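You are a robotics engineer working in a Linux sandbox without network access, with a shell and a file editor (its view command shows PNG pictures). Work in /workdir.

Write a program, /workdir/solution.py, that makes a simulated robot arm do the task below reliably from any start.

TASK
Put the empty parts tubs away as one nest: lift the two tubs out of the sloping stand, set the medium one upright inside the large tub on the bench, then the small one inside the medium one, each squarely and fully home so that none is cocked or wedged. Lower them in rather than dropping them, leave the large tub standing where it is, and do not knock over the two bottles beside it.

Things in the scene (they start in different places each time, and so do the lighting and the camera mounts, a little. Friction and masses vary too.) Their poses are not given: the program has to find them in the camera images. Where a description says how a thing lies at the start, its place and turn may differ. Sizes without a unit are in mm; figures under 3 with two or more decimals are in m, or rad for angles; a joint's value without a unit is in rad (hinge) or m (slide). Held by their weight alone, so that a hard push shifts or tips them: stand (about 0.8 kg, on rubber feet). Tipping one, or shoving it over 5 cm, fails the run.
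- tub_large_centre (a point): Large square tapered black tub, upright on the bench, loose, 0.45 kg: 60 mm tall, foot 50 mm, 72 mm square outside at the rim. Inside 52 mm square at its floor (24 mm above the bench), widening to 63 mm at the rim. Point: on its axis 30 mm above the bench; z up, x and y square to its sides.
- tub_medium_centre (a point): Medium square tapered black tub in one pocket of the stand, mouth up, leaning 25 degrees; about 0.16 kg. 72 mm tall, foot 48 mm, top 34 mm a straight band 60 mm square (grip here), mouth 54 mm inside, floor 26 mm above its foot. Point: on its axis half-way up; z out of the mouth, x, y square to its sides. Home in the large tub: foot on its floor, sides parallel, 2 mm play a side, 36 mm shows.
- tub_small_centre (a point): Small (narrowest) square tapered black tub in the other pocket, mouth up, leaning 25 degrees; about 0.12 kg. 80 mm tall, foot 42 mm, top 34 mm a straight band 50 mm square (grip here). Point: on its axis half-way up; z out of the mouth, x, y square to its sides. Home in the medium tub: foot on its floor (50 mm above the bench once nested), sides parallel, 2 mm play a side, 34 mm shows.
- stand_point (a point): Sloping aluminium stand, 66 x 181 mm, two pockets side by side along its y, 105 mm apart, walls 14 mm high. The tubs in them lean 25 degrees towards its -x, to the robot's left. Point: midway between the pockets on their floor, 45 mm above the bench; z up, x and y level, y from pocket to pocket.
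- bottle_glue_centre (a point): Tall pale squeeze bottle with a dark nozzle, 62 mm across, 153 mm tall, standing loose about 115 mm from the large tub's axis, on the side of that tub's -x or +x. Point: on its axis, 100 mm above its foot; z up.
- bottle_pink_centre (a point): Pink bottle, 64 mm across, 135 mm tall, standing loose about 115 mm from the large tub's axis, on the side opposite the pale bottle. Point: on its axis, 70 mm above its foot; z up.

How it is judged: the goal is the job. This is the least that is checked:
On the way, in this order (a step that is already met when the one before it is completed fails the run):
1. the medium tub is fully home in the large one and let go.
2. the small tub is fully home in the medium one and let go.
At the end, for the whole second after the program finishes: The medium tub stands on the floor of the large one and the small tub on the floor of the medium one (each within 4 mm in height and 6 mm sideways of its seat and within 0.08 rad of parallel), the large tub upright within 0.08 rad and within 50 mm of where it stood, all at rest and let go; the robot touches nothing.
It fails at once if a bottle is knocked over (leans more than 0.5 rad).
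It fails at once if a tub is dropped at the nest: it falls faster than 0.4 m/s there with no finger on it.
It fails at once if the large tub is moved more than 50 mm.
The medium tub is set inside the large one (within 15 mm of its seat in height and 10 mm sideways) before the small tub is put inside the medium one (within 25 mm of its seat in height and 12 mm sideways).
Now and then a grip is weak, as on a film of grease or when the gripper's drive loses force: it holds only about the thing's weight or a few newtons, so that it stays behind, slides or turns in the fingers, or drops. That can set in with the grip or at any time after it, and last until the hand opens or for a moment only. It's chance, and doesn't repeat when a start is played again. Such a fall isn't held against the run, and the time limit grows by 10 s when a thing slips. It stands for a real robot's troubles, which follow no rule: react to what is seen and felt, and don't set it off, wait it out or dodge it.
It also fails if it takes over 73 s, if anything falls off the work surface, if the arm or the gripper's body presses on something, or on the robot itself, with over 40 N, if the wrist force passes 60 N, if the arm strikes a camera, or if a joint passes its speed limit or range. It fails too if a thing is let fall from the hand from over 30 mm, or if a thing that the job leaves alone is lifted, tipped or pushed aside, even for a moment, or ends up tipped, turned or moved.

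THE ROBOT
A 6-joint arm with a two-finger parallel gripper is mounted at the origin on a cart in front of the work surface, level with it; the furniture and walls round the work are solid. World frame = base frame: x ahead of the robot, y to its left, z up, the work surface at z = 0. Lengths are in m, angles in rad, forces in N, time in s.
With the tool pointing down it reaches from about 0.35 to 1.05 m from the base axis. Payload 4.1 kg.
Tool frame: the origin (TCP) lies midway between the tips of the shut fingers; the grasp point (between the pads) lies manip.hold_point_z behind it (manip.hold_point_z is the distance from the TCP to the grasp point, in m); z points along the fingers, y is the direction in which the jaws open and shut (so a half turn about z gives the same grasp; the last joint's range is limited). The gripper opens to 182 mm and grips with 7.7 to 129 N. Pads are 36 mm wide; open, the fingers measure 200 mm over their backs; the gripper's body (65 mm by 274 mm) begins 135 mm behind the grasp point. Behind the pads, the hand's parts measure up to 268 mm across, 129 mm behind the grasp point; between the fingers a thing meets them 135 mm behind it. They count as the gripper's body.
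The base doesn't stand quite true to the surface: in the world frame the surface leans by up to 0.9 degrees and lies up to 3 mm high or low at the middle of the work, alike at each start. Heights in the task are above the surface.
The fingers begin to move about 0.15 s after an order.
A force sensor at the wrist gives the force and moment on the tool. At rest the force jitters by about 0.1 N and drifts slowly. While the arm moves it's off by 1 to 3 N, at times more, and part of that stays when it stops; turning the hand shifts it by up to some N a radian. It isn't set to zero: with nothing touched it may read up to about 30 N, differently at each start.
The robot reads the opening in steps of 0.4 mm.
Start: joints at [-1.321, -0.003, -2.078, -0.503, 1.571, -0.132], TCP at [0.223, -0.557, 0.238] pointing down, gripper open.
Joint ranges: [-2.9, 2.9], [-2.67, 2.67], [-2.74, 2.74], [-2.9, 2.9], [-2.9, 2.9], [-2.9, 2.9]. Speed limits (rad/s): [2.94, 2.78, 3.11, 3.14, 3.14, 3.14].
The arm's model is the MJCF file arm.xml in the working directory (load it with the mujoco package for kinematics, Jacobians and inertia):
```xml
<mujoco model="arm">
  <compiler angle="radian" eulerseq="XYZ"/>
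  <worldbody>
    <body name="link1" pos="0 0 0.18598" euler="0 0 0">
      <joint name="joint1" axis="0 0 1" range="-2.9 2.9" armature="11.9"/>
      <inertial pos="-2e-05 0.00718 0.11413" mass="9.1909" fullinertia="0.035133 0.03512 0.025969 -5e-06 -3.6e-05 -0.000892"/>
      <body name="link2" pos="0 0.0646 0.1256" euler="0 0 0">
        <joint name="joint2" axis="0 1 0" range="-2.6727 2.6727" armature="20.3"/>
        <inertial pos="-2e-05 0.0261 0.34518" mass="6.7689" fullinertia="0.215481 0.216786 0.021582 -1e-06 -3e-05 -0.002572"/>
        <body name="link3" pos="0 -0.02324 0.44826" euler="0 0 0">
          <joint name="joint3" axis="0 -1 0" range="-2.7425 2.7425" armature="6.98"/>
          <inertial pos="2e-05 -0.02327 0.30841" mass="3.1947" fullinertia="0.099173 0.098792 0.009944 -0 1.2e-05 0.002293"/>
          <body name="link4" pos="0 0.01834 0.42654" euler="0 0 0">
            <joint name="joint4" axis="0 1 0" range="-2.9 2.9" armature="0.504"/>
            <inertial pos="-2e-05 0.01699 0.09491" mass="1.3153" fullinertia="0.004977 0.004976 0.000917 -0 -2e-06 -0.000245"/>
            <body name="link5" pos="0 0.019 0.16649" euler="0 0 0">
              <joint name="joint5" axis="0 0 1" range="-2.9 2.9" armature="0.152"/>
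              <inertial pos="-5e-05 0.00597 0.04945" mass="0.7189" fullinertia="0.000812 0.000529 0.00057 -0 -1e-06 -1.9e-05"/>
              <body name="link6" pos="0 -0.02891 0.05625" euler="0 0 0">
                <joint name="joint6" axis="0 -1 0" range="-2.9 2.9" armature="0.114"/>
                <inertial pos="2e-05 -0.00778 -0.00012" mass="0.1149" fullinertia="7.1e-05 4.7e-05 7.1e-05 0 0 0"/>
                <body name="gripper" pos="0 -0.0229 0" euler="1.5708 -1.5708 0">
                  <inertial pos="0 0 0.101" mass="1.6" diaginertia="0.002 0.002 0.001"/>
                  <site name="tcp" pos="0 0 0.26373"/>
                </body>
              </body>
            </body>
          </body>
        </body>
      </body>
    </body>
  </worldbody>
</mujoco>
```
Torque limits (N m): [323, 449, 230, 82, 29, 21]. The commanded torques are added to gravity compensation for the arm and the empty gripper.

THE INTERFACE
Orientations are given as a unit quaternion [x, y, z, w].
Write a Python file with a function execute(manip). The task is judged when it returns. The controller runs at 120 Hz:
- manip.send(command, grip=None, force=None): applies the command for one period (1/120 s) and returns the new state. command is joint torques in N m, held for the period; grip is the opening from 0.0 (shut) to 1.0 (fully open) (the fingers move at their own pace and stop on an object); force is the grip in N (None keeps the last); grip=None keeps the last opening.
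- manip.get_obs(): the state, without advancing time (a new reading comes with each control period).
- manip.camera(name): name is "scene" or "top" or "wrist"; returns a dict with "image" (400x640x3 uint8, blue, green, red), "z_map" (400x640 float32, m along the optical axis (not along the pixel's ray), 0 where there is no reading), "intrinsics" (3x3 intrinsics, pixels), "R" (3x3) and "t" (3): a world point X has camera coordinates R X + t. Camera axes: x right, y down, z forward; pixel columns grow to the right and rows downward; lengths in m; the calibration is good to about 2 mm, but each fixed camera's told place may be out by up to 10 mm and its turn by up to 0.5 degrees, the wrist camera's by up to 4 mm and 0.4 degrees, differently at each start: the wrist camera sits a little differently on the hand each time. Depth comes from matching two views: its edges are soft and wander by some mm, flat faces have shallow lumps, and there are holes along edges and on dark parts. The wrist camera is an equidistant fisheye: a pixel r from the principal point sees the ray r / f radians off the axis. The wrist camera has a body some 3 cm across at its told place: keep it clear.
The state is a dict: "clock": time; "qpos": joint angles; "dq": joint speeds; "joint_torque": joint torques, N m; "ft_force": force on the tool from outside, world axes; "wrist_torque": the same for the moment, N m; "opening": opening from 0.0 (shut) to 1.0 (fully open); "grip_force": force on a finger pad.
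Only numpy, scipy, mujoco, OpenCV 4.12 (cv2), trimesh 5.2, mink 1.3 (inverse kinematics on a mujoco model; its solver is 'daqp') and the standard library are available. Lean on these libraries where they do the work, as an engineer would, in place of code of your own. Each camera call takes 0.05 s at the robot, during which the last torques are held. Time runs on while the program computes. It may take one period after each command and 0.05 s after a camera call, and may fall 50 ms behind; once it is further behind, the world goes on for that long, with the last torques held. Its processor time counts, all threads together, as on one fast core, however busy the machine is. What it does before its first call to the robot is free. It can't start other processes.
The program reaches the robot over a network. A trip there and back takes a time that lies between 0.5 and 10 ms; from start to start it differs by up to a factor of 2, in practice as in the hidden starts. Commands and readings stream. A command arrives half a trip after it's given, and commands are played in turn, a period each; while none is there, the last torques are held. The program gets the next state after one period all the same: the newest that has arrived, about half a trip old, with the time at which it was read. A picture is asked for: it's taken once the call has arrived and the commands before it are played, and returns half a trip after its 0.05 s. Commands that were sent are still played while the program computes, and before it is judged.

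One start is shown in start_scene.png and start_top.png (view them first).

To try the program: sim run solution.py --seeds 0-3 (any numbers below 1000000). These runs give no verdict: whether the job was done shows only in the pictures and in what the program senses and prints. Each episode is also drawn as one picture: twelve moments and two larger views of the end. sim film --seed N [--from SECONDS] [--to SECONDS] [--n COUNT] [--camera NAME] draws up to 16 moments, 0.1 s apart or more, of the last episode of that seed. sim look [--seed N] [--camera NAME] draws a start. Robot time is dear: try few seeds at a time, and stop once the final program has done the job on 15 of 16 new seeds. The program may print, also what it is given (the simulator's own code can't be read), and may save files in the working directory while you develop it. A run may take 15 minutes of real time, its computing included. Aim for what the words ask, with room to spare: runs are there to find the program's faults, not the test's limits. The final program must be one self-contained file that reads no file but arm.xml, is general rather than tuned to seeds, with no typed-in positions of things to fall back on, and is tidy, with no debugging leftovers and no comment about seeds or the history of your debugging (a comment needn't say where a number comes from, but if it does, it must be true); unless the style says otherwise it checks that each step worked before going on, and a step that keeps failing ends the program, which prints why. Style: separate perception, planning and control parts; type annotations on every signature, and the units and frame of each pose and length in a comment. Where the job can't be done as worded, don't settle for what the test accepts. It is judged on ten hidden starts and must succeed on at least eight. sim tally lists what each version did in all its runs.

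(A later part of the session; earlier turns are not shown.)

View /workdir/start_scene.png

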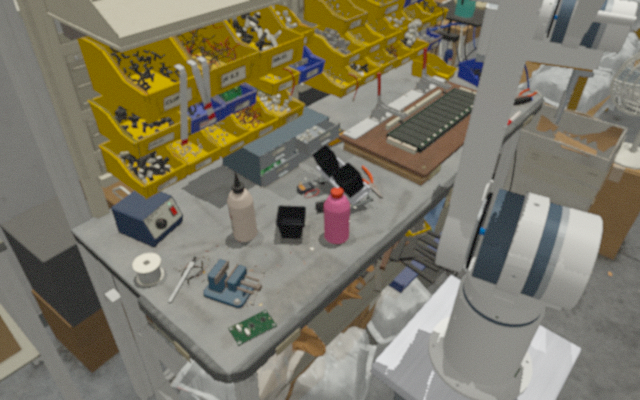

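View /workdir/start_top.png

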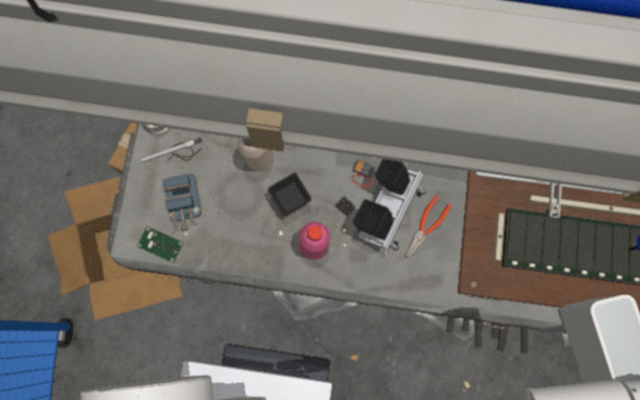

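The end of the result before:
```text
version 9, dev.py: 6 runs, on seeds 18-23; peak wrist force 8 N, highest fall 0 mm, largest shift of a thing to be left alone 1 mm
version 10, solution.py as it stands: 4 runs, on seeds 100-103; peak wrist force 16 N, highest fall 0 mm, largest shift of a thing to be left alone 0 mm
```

```bash
cd /workdir && sim run dev.py --seeds 101,103; cat t6.py; ls -t data | head -3
```

```text
seed 101: ran (30.82 s, 1.62 s of it while the program computed)
  peaks (forces smoothed over 0.04 s; joint_speed as a share of its limit): {'wrist_N': 5.77, 'joint_speed': 0.64}
  printed:
     16.1 s  the medium tub is home: +0.1 mm in height, 0.9 mm sideways, 0.013 rad off parallel
     29.2 s  the small tub is home: +0.2 mm in height, 1.8 mm sideways, 0.023 rad off parallel
    data/r30.pkl
seed 103: ran (32.26 s, 1.59 s of it while the program computed)
  peaks (forces smoothed over 0.04 s; joint_speed as a share of its limit): {'wrist_N': 5.84, 'joint_speed': 0.64}
  printed:
     15.3 s  the medium tub is home: +0.0 mm in height, 1.0 mm sideways, 0.017 rad off parallel
     20.4 s  the grip on the small tub is weak; putting it back to grip it anew
     30.6 s  the small tub is home: +0.6 mm in height, 0.2 mm sideways, 0.009 rad off parallel
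    data/r31.pkl
seed 101 drawn, picture: /workdir/pics/film_39_101.png
seed 103 drawn, picture: /workdir/pics/film_39_103.png
2 run
from util import *
import sys
o=[]
for n in sys.argv[1:]:
    L=pickle.load(open(f'data/{n}.pkl','rb'))['log']
    o.append(curves(L[:,0],[(n+' F',L[:,19:22]-L[0,19:22]),('grip/gap',np.c_[L[:,23],np.minimum(L[:,22]*182,90)])],W=1700,H=110))
cv2.imwrite('d.png',np.vstack(o))
r31.pkl
r30.pkl
r29.pkl
```

```bash
cd /workdir && python t6.py r30 r31; python - <<'F'
import pickle,numpy as np
L=pickle.load(open('/workdir/data/r31.pkl','rb'))['log']
m=(L[:,0]>19.2)&(L[:,0]<24.5)
np.set_printoptions(precision=2,suppress=True,linewidth=200)
print(np.c_[L[m,0],L[m,19:22]-L[m,19:22][0],L[m,22]*182,L[m,23]][::7])
F
```

View /workdir/d.png

```text
[[19.21  0.    0.    0.   70.17  0.  ]
 [19.27  0.04 -0.02 -0.55 70.17  0.  ]
 [19.32  0.38  0.72 -0.18 70.17  0.  ]
 [19.38  0.66 -0.44 -0.58 70.17  0.  ]
 [19.44 -0.3  -0.74 -0.9  70.17  0.  ]
 [19.5  -0.33 -0.51 -0.39 70.17  0.  ]
 [19.56 -0.24 -0.73 -0.5  70.17  0.  ]
 [19.62  0.01 -0.65 -0.69 70.17  0.  ]
 [19.68  0.75 -0.29 -0.21 70.17  0.  ]
 [19.73  0.31 -0.19 -0.5  70.17  0.  ]
 [19.79  0.33 -0.35 -0.3  70.17  0.  ]
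 [19.85  0.42 -0.21 -0.4  70.17  0.  ]
 [19.91  0.3  -0.18 -0.42 70.17  0.  ]
 [19.97  0.51 -0.17 -0.36 70.17  0.  ]
 [20.02  0.35 -0.34 -0.33 65.9   0.  ]
 [20.08  0.42 -0.18 -0.46 54.66  0.  ]
 [20.14  0.08 -2.2   0.87 50.01 44.93]
 [20.2   0.13 -2.18  1.09 50.01 44.93]
 [20.26  0.16 -2.95 -2.22 50.01 44.93]
 [20.32  0.22 -3.18 -3.26 50.01 33.9 ]
 [20.38 -0.92 -0.86 -1.38 50.01  5.31]
 [20.43  1.19 -0.92  1.96 50.01  3.69]
 [20.49  0.36 -1.2  -0.12 50.01  3.58]
 [20.55  0.11 -1.34  0.5  50.01  3.55]
 [20.61  0.05 -2.14 -0.17 50.01  3.59]
 [20.67  0.24 -1.63  0.14 50.01  3.58]
 [20.73  0.32 -1.62  0.36 50.01  3.58]
 [20.78  0.14 -1.71  0.28 50.01  3.58]
 [20.84  0.34 -1.74  0.19 50.01  3.58]
 [20.9   0.32 -0.39 -0.33 50.4   0.09]
 [20.96  0.35 -0.29 -0.49 58.54  0.  ]
 [21.02  0.18 -0.31 -0.31 66.68  0.  ]
 [21.07 -0.04 -0.33 -1.54 69.    0.  ]
 [21.13  0.21 -1.1  -1.58 69.78  0.  ]
 [21.19  0.34 -0.78 -2.13 69.78  0.  ]
 [21.25  0.58 -0.29 -2.11 70.17  0.  ]
 [21.31  0.58 -0.83 -1.58 70.17  0.  ]
 [21.37  0.51 -0.69 -0.35 70.17  0.  ]
 [21.43  0.55 -0.89  0.51 70.17  0.  ]
 [21.48  0.2  -0.19  0.05 70.17  0.  ]
 [21.54  0.41  0.57  0.7  70.17  0.  ]
 [21.6   0.34  0.09  0.58 70.17  0.  ]
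 [21.66  0.15 -0.09  0.13 70.17  0.  ]
 [21.72  0.46 -0.5  -0.21 70.17  0.  ]
 [21.77  0.3  -0.65 -0.43 70.17  0.  ]
 [21.88  0.29 -0.51 -0.57 70.17  0.  ]
 [21.94  0.36 -0.63 -0.47 70.17  0.  ]
 [22.    0.25 -0.68 -0.49 70.17  0.  ]
 [22.06  0.26 -0.87 -0.92 70.17  0.  ]
 [22.12  0.34 -0.47 -0.34 70.17  0.  ]
 [22.18  0.16 -0.65 -0.27 70.17  0.  ]
 [22.23 -0.09 -0.31  0.03 70.17  0.  ]
 [22.29  0.08 -0.43 -0.47 70.17  0.  ]
 [22.35  0.19 -0.45 -0.2  70.17  0.  ]
 [22.41  0.54 -0.26  0.8  70.17  0.  ]
 [22.47 -0.11  0.11  0.46 70.17  0.  ]
 [22.52  0.72 -0.05  0.54 70.17  0.  ]
 [22.58  1.03  0.19  0.18 70.17  0.  ]
 [22.64  0.59 -0.7   0.76 70.17  0.  ]
 [22.7   0.13 -0.   -0.13 70.17  0.  ]
 [22.76  0.36  0.37 -0.67 70.17  0.  ]
 [22.82 -0.02  0.1  -0.76 70.17  0.  ]
 [22.88  0.28 -0.2  -0.2  70.17  0.  ]
 [22.93  0.21 -0.67 -0.01 70.17  0.  ]
 [22.99  0.38 -0.2  -0.43 70.17  0.  ]
 [23.05  0.09  0.3  -0.66 70.17  0.  ]
 [23.11  0.32 -0.16 -1.18 70.17  0.  ]
 [23.17  0.18 -0.24 -1.28 70.17  0.  ]
 [23.23  0.03  0.   -0.83 70.17  0.  ]
 [23.28  0.43 -0.36 -0.39 70.17  0.  ]
 [23.34  0.25 -0.23 -0.52 70.17  0.  ]
 [23.4   0.29 -0.12 -0.43 70.17  0.  ]
 [23.46  0.37 -0.16 -0.53 70.17  0.  ]
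 [23.52  0.19 -0.33 -0.4  70.17  0.  ]
 [23.57  0.39 -0.25 -0.49 69.    0.  ]
 [23.63  0.34 -0.28 -0.35 60.09  0.  ]
 [23.69  0.04 -2.47  0.67 50.01 45.06]
 [23.75  0.1  -2.09  1.   50.01 44.9 ]
 [23.81  0.1  -2.09  0.97 50.01 44.9 ]
 [23.87  0.03 -1.59 -2.72 50.01 44.89]
 [23.93 -0.33 -0.59 -2.78 50.01 44.88]
 [23.98 -0.09 -0.97 -3.01 50.01 44.88]
 [24.04  0.2  -0.97 -1.88 50.01 44.88]
 [24.1   0.76 -0.35 -1.67 50.01 44.88]
 [24.16  0.46 -0.32 -0.75 50.01 44.88]
 [24.22  0.45  0.43 -0.71 50.01 44.88]
 [24.27 -0.1  -0.1  -1.4  50.01 44.88]
 [24.33  0.19 -0.12 -1.6  50.01 44.88]
 [24.39  0.27 -0.2  -1.76 50.01 44.88]
 [24.45  0.16 -0.38 -2.02 50.01 44.88]]
```

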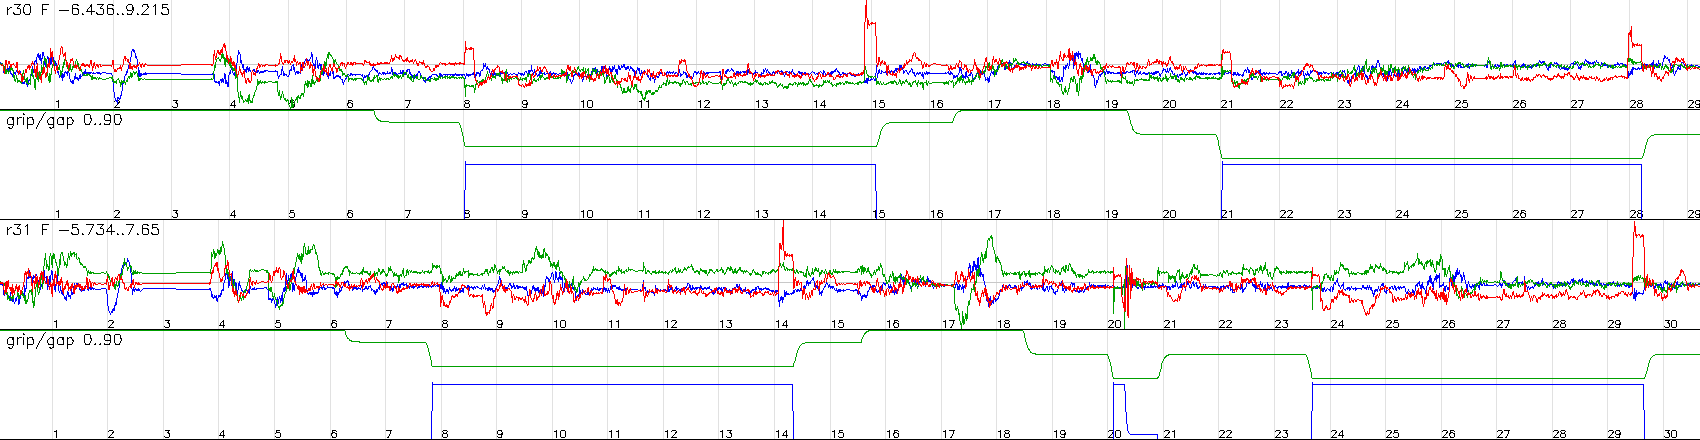

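```bash
cd /workdir && sim run solution.py --seeds 104-109; sim tally | tail -2
```

```text
seed 104: ran (25.49 s, 1.17 s of it while the program computed)
  peaks (forces smoothed over 0.04 s; joint_speed as a share of its limit): {'wrist_N': 7.24, 'joint_speed': 0.39}
  printed:
     13.4 s  the medium tub is home: +0.2 mm in height, 0.5 mm sideways, 0.052 rad off parallel
     24.1 s  the small tub is home: +0.0 mm in height, 1.5 mm sideways, 0.013 rad off parallel
seed 105: ran (36.38 s, 1.68 s of it while the program computed)
  peaks (forces smoothed over 0.04 s; joint_speed as a share of its limit): {'wrist_N': 7.97, 'joint_speed': 0.64}
  printed:
     20.0 s  the medium tub is home: -1.0 mm in height, 0.4 mm sideways, 0.024 rad off parallel
     35.0 s  the small tub is home: -0.4 mm in height, 1.1 mm sideways, 0.023 rad off parallel
seed 106: ran (35.18 s, 1.38 s of it while the program computed)
  peaks (forces smoothed over 0.04 s; joint_speed as a share of its limit): {'wrist_N': 7.64, 'joint_speed': 0.48}
  printed:
     10.2 s  the grip on the medium tub is weak; putting it back to grip it anew
     22.0 s  the medium tub is home: +0.0 mm in height, 0.8 mm sideways, 0.018 rad off parallel
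     33.8 s  the small tub is home: +0.2 mm in height, 1.2 mm sideways, 0.016 rad off parallel
seed 107: ran (33.52 s, 1.78 s of it while the program computed)
  peaks (forces smoothed over 0.04 s; joint_speed as a share of its limit): {'wrist_N': 4.54, 'joint_speed': 0.64}
  printed:
     18.5 s  the medium tub is home: -0.2 mm in height, 0.8 mm sideways, 0.025 rad off parallel
     32.1 s  the small tub is home: -1.8 mm in height, 2.0 mm sideways, 0.031 rad off parallel
seed 108: ran (26.85 s, 1.38 s of it while the program computed)
  peaks (forces smoothed over 0.04 s; joint_speed as a share of its limit): {'wrist_N': 8.13, 'joint_speed': 0.52}
  printed:
     14.3 s  the medium tub is home: -0.0 mm in height, 0.5 mm sideways, 0.004 rad off parallel
     25.5 s  the small tub is home: +0.0 mm in height, 1.6 mm sideways, 0.011 rad off parallel
seed 109: ran (27.03 s, 1.22 s of it while the program computed)
  peaks (forces smoothed over 0.04 s; joint_speed as a share of its limit): {'wrist_N': 7.64, 'joint_speed': 0.49}
  printed:
     14.9 s  the medium tub is home: +0.0 mm in height, 1.3 mm sideways, 0.010 rad off parallel
     25.7 s  the small tub is home: -0.3 mm in height, 1.4 mm sideways, 0.015 rad off parallel
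seed 104 drawn, picture: /workdir/pics/film_45_104.png
seed 105 drawn, picture: /workdir/pics/film_45_105.png
seed 106 drawn, picture: /workdir/pics/film_45_106.png
seed 107 drawn, picture: /workdir/pics/film_45_107.png
seed 108 drawn, picture: /workdir/pics/film_45_108.png
seed 109 drawn, picture: /workdir/pics/film_45_109.png
6 run
version 10, solution.py as it stands: 10 runs, on seeds 100-109; peak wrist force 16 N, highest fall 0 mm, largest shift of a thing to be left alone 1 mm
version 11, dev.py: 2 runs, on seeds 101,103; peak wrist force 6 N, highest fall 0 mm, largest shift of a thing to be left alone 0 mm
```

View /workdir/pics/film_45_104.png

View /workdir/pics/film_45_107.png

View /workdir/pics/film_45_105.png

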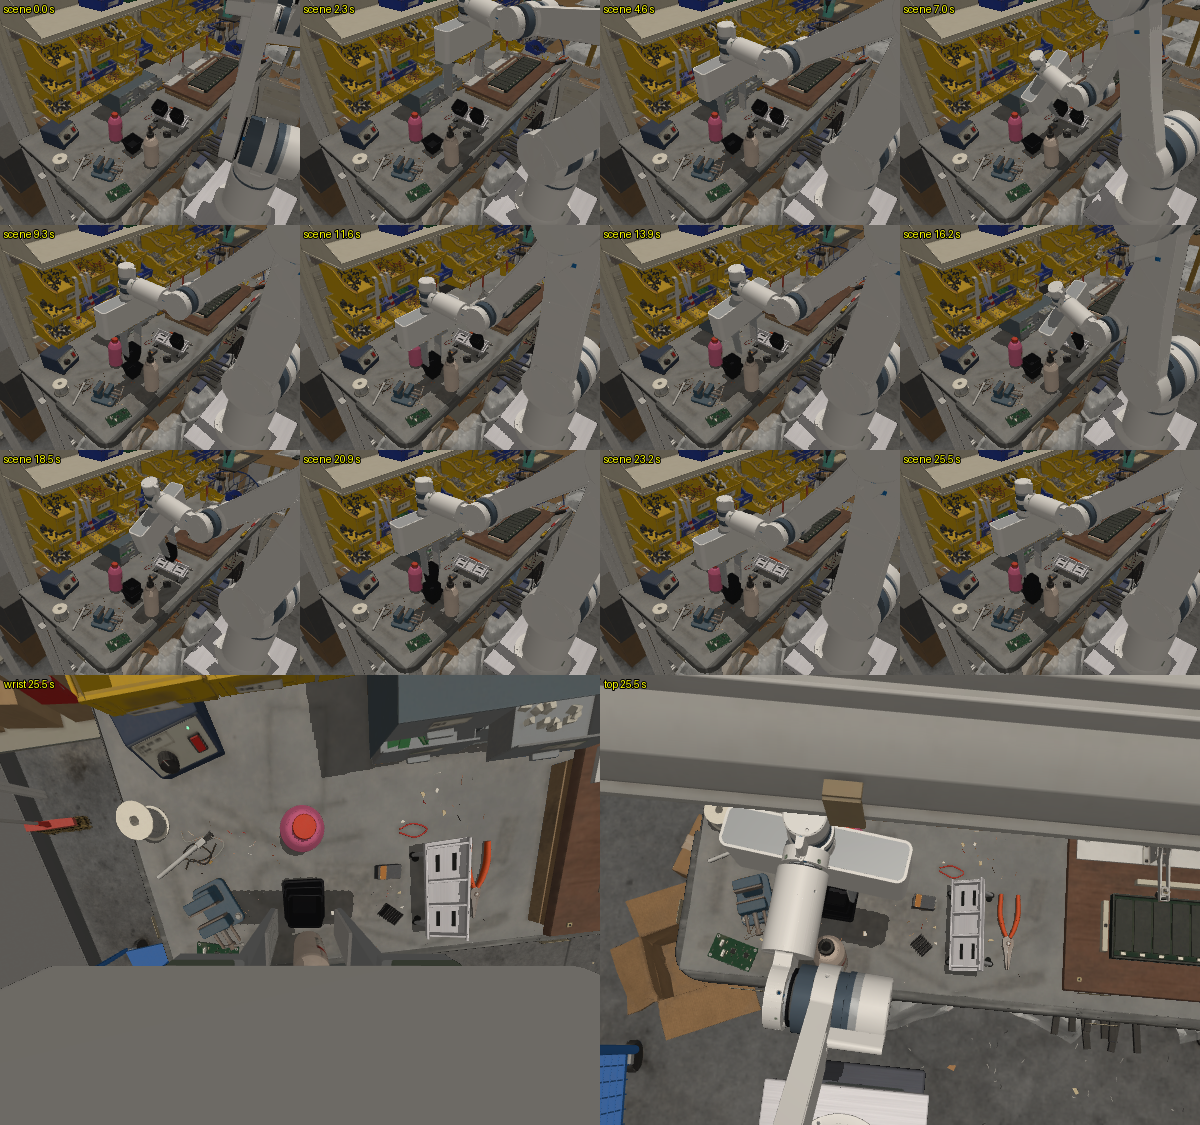

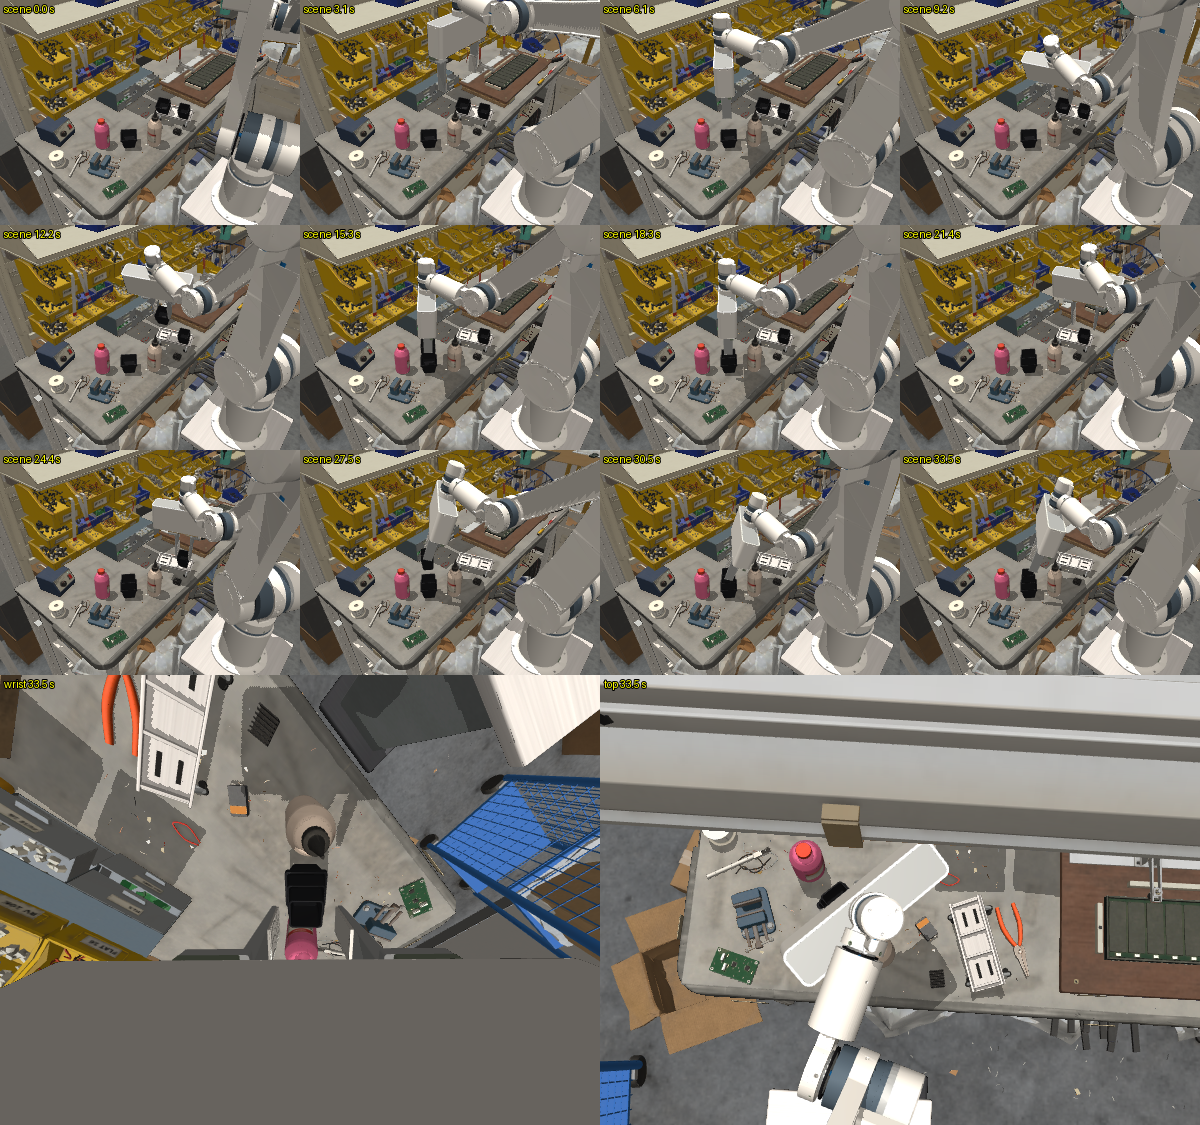

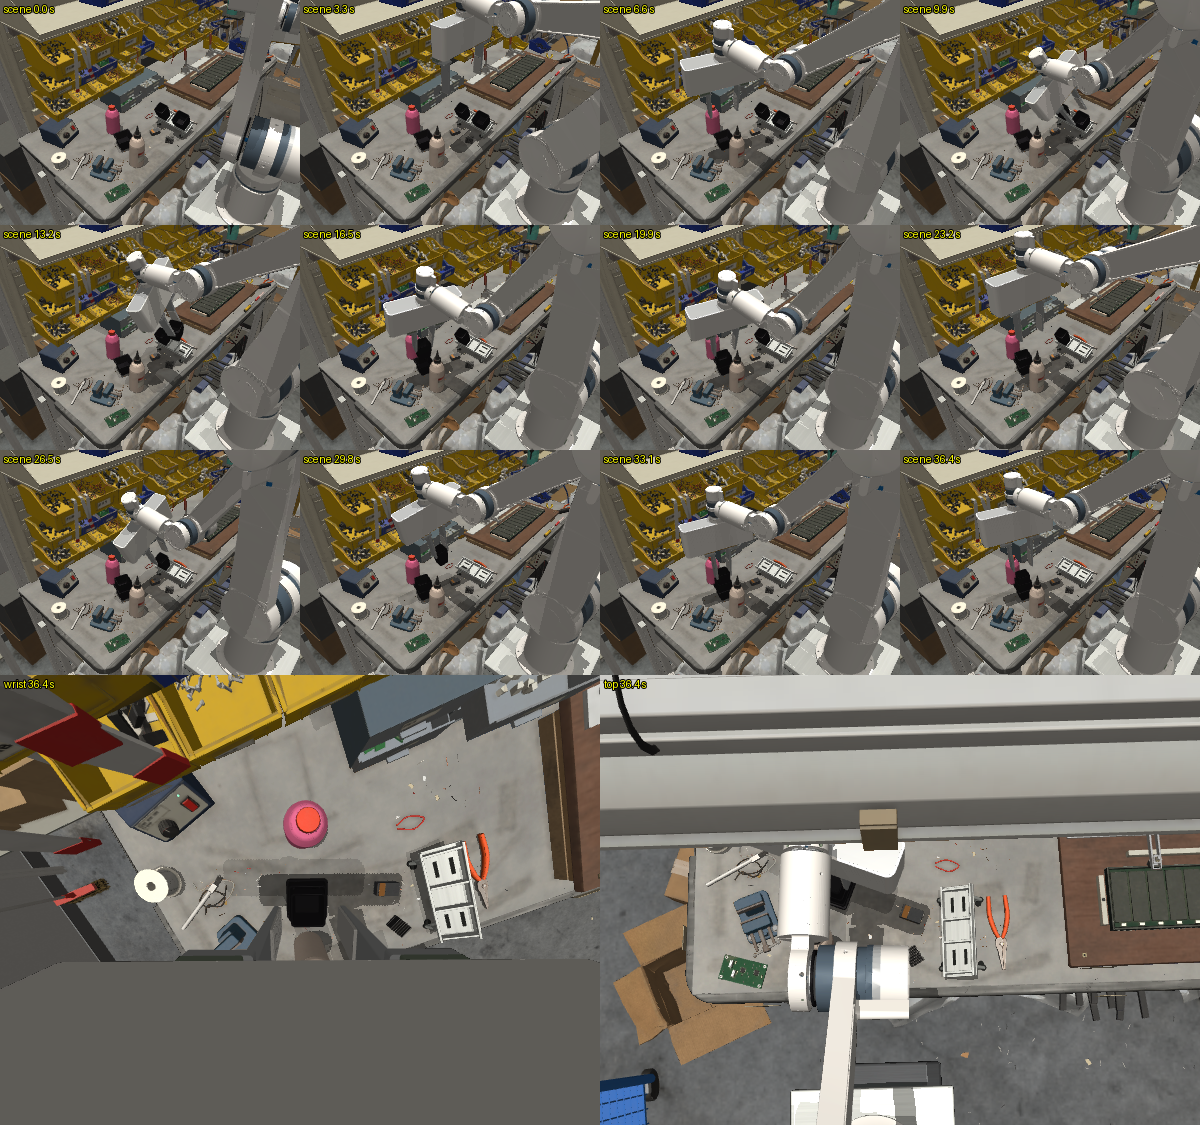

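```bash
cd /workdir && sim run solution.py --seeds 110-115; sim tally | tail -2; python - <<'F'
import cv2,glob,numpy as np,re
o=[]
for s in range(100,116):
    f=sorted(glob.glob(f'pics/film_*_{s}.png'),key=lambda p:int(p.split('_')[1]))[0]
    c=cv2.imread(f)[850:950,255:355].astype(float)
    c=cv2.resize((255*(c/255)**0.5).astype(np.uint8),None,fx=3.4,fy=3.4,interpolation=cv2.INTER_CUBIC)
    cv2.putText(c,str(s),(4,20),0,.7,(0,255,255),2);o.append(c)
cv2.imwrite('c.png',np.vstack([np.hstack(o[i:i+4]) for i in range(0,16,4)]))
F
```

View /workdir/c.png

```text
seed 110: ran (29.55 s, 1.5 s of it while the program computed)
  peaks (forces smoothed over 0.04 s; joint_speed as a share of its limit): {'wrist_N': 6.57, 'joint_speed': 0.64}
  printed:
     15.2 s  the medium tub is home: +0.1 mm in height, 0.1 mm sideways, 0.008 rad off parallel
     28.2 s  the small tub is home: -0.4 mm in height, 1.8 mm sideways, 0.014 rad off parallel
seed 111: ran (33.07 s, 1.44 s of it while the program computed)
  peaks (forces smoothed over 0.04 s; joint_speed as a share of its limit): {'wrist_N': 6.75, 'joint_speed': 0.64}
  printed:
     17.9 s  the medium tub is home: -0.2 mm in height, 1.0 mm sideways, 0.007 rad off parallel
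     31.7 s  the small tub is home: +0.1 mm in height, 0.6 mm sideways, 0.016 rad off parallel
seed 112: ran (31.16 s, 1.75 s of it while the program computed)
  peaks (forces smoothed over 0.04 s; joint_speed as a share of its limit): {'wrist_N': 7.24, 'joint_speed': 0.64}
  printed:
     17.2 s  the medium tub is home: +0.0 mm in height, 0.7 mm sideways, 0.010 rad off parallel
     29.8 s  the small tub is home: +0.1 mm in height, 1.0 mm sideways, 0.013 rad off parallel
seed 113: ran (30.8 s, 1.4 s of it while the program computed)
  peaks (forces smoothed over 0.04 s; joint_speed as a share of its limit): {'wrist_N': 8.38, 'joint_speed': 0.48}
  printed:
     15.3 s  the medium tub is home: +0.5 mm in height, 1.0 mm sideways, 0.023 rad off parallel
     18.5 s  the grip on the small tub is weak; putting it back to grip it anew
     29.4 s  the small tub is home: +0.0 mm in height, 0.9 mm sideways, 0.015 rad off parallel
seed 114: ran (29.66 s, 1.49 s of it while the program computed)
  peaks (forces smoothed over 0.04 s; joint_speed as a share of its limit): {'wrist_N': 5.77, 'joint_speed': 0.64}
  printed:
     17.0 s  the medium tub is home: -0.4 mm in height, 1.1 mm sideways, 0.006 rad off parallel
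     28.3 s  the small tub is home: +0.2 mm in height, 1.0 mm sideways, 0.004 rad off parallel
seed 115: ran (26.9 s, 1.38 s of it while the program computed)
  peaks (forces smoothed over 0.04 s; joint_speed as a share of its limit): {'wrist_N': 7.13, 'joint_speed': 0.49}
  printed:
     14.7 s  the medium tub is home: +0.1 mm in height, 1.3 mm sideways, 0.016 rad off parallel
     25.5 s  the small tub is home: +0.0 mm in height, 1.5 mm sideways, 0.012 rad off parallel
seed 110 drawn, picture: /workdir/pics/film_51_110.png
seed 111 drawn, picture: /workdir/pics/film_51_111.png
seed 112 drawn, picture: /workdir/pics/film_51_112.png
seed 113 drawn, picture: /workdir/pics/film_51_113.png
seed 114 drawn, picture: /workdir/pics/film_51_114.png
seed 115 drawn, picture: /workdir/pics/film_51_115.png
6 run
version 10, solution.py as it stands: 16 runs, on seeds 100-115; peak wrist force 16 N, highest fall 0 mm, largest shift of a thing to be left alone 1 mm
version 11, dev.py: 2 runs, on seeds 101,103; peak wrist force 6 N, highest fall 0 mm, largest shift of a thing to be left alone 0 mm
```

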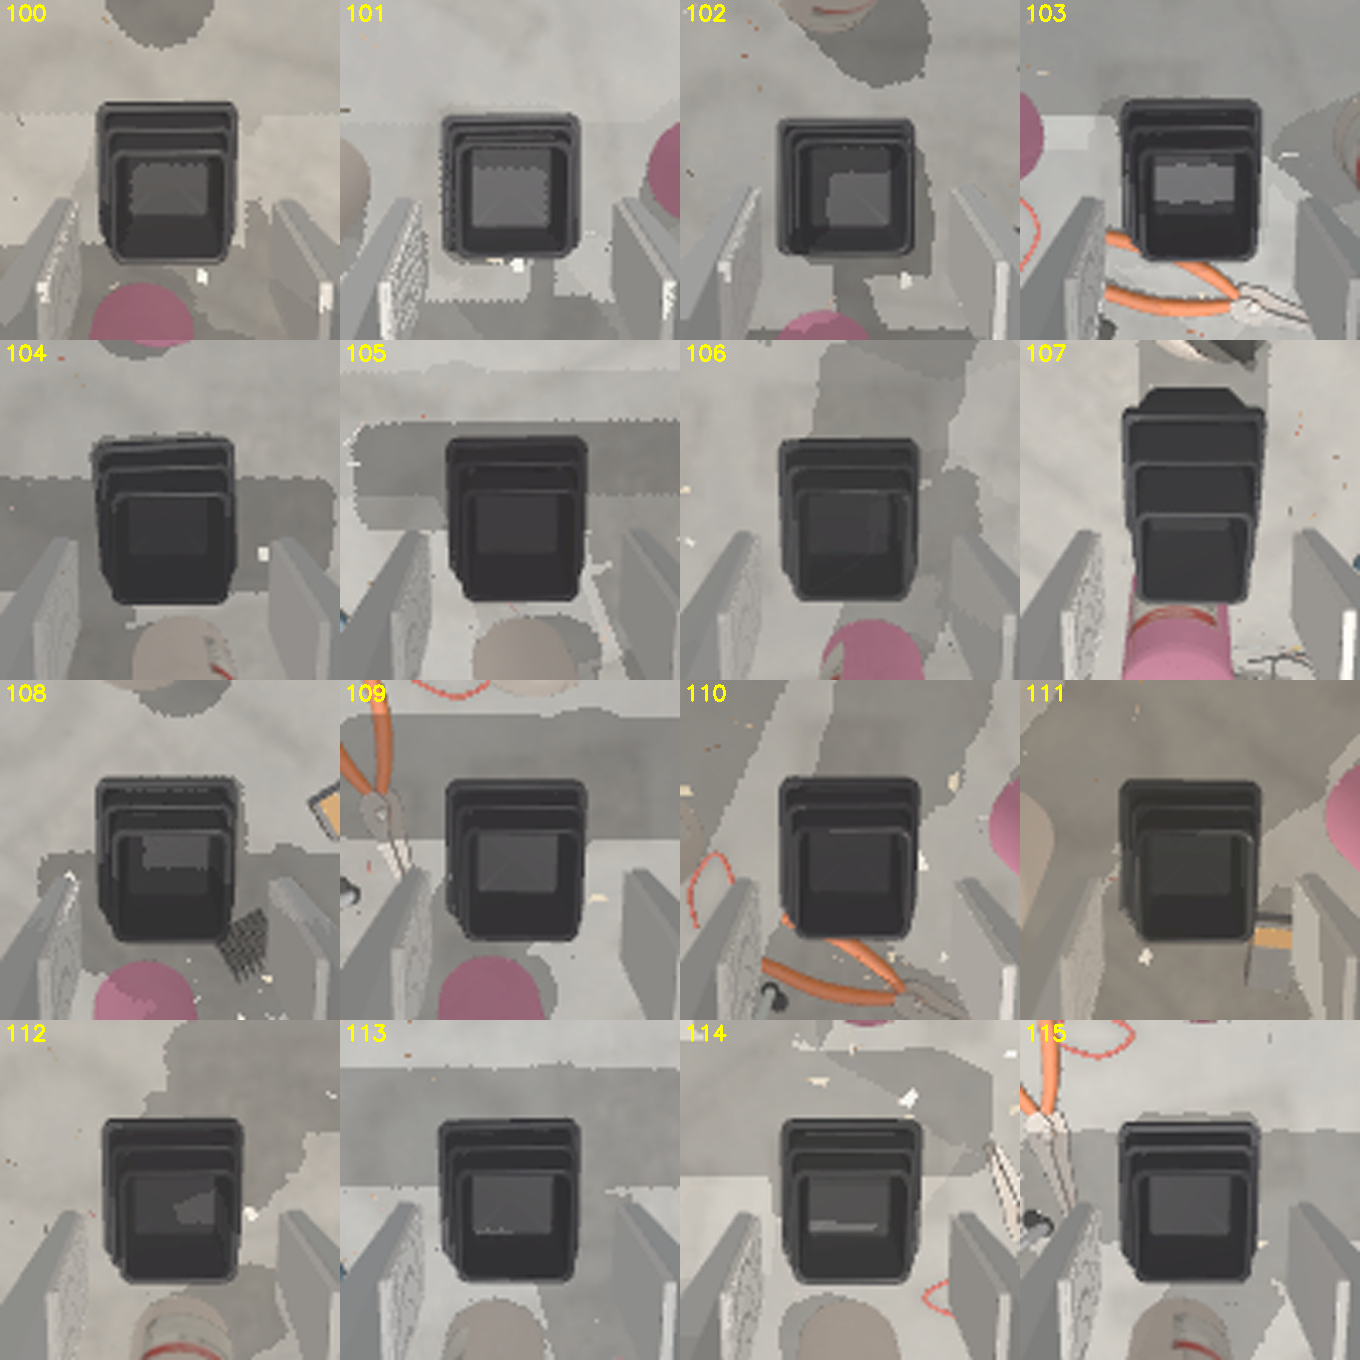

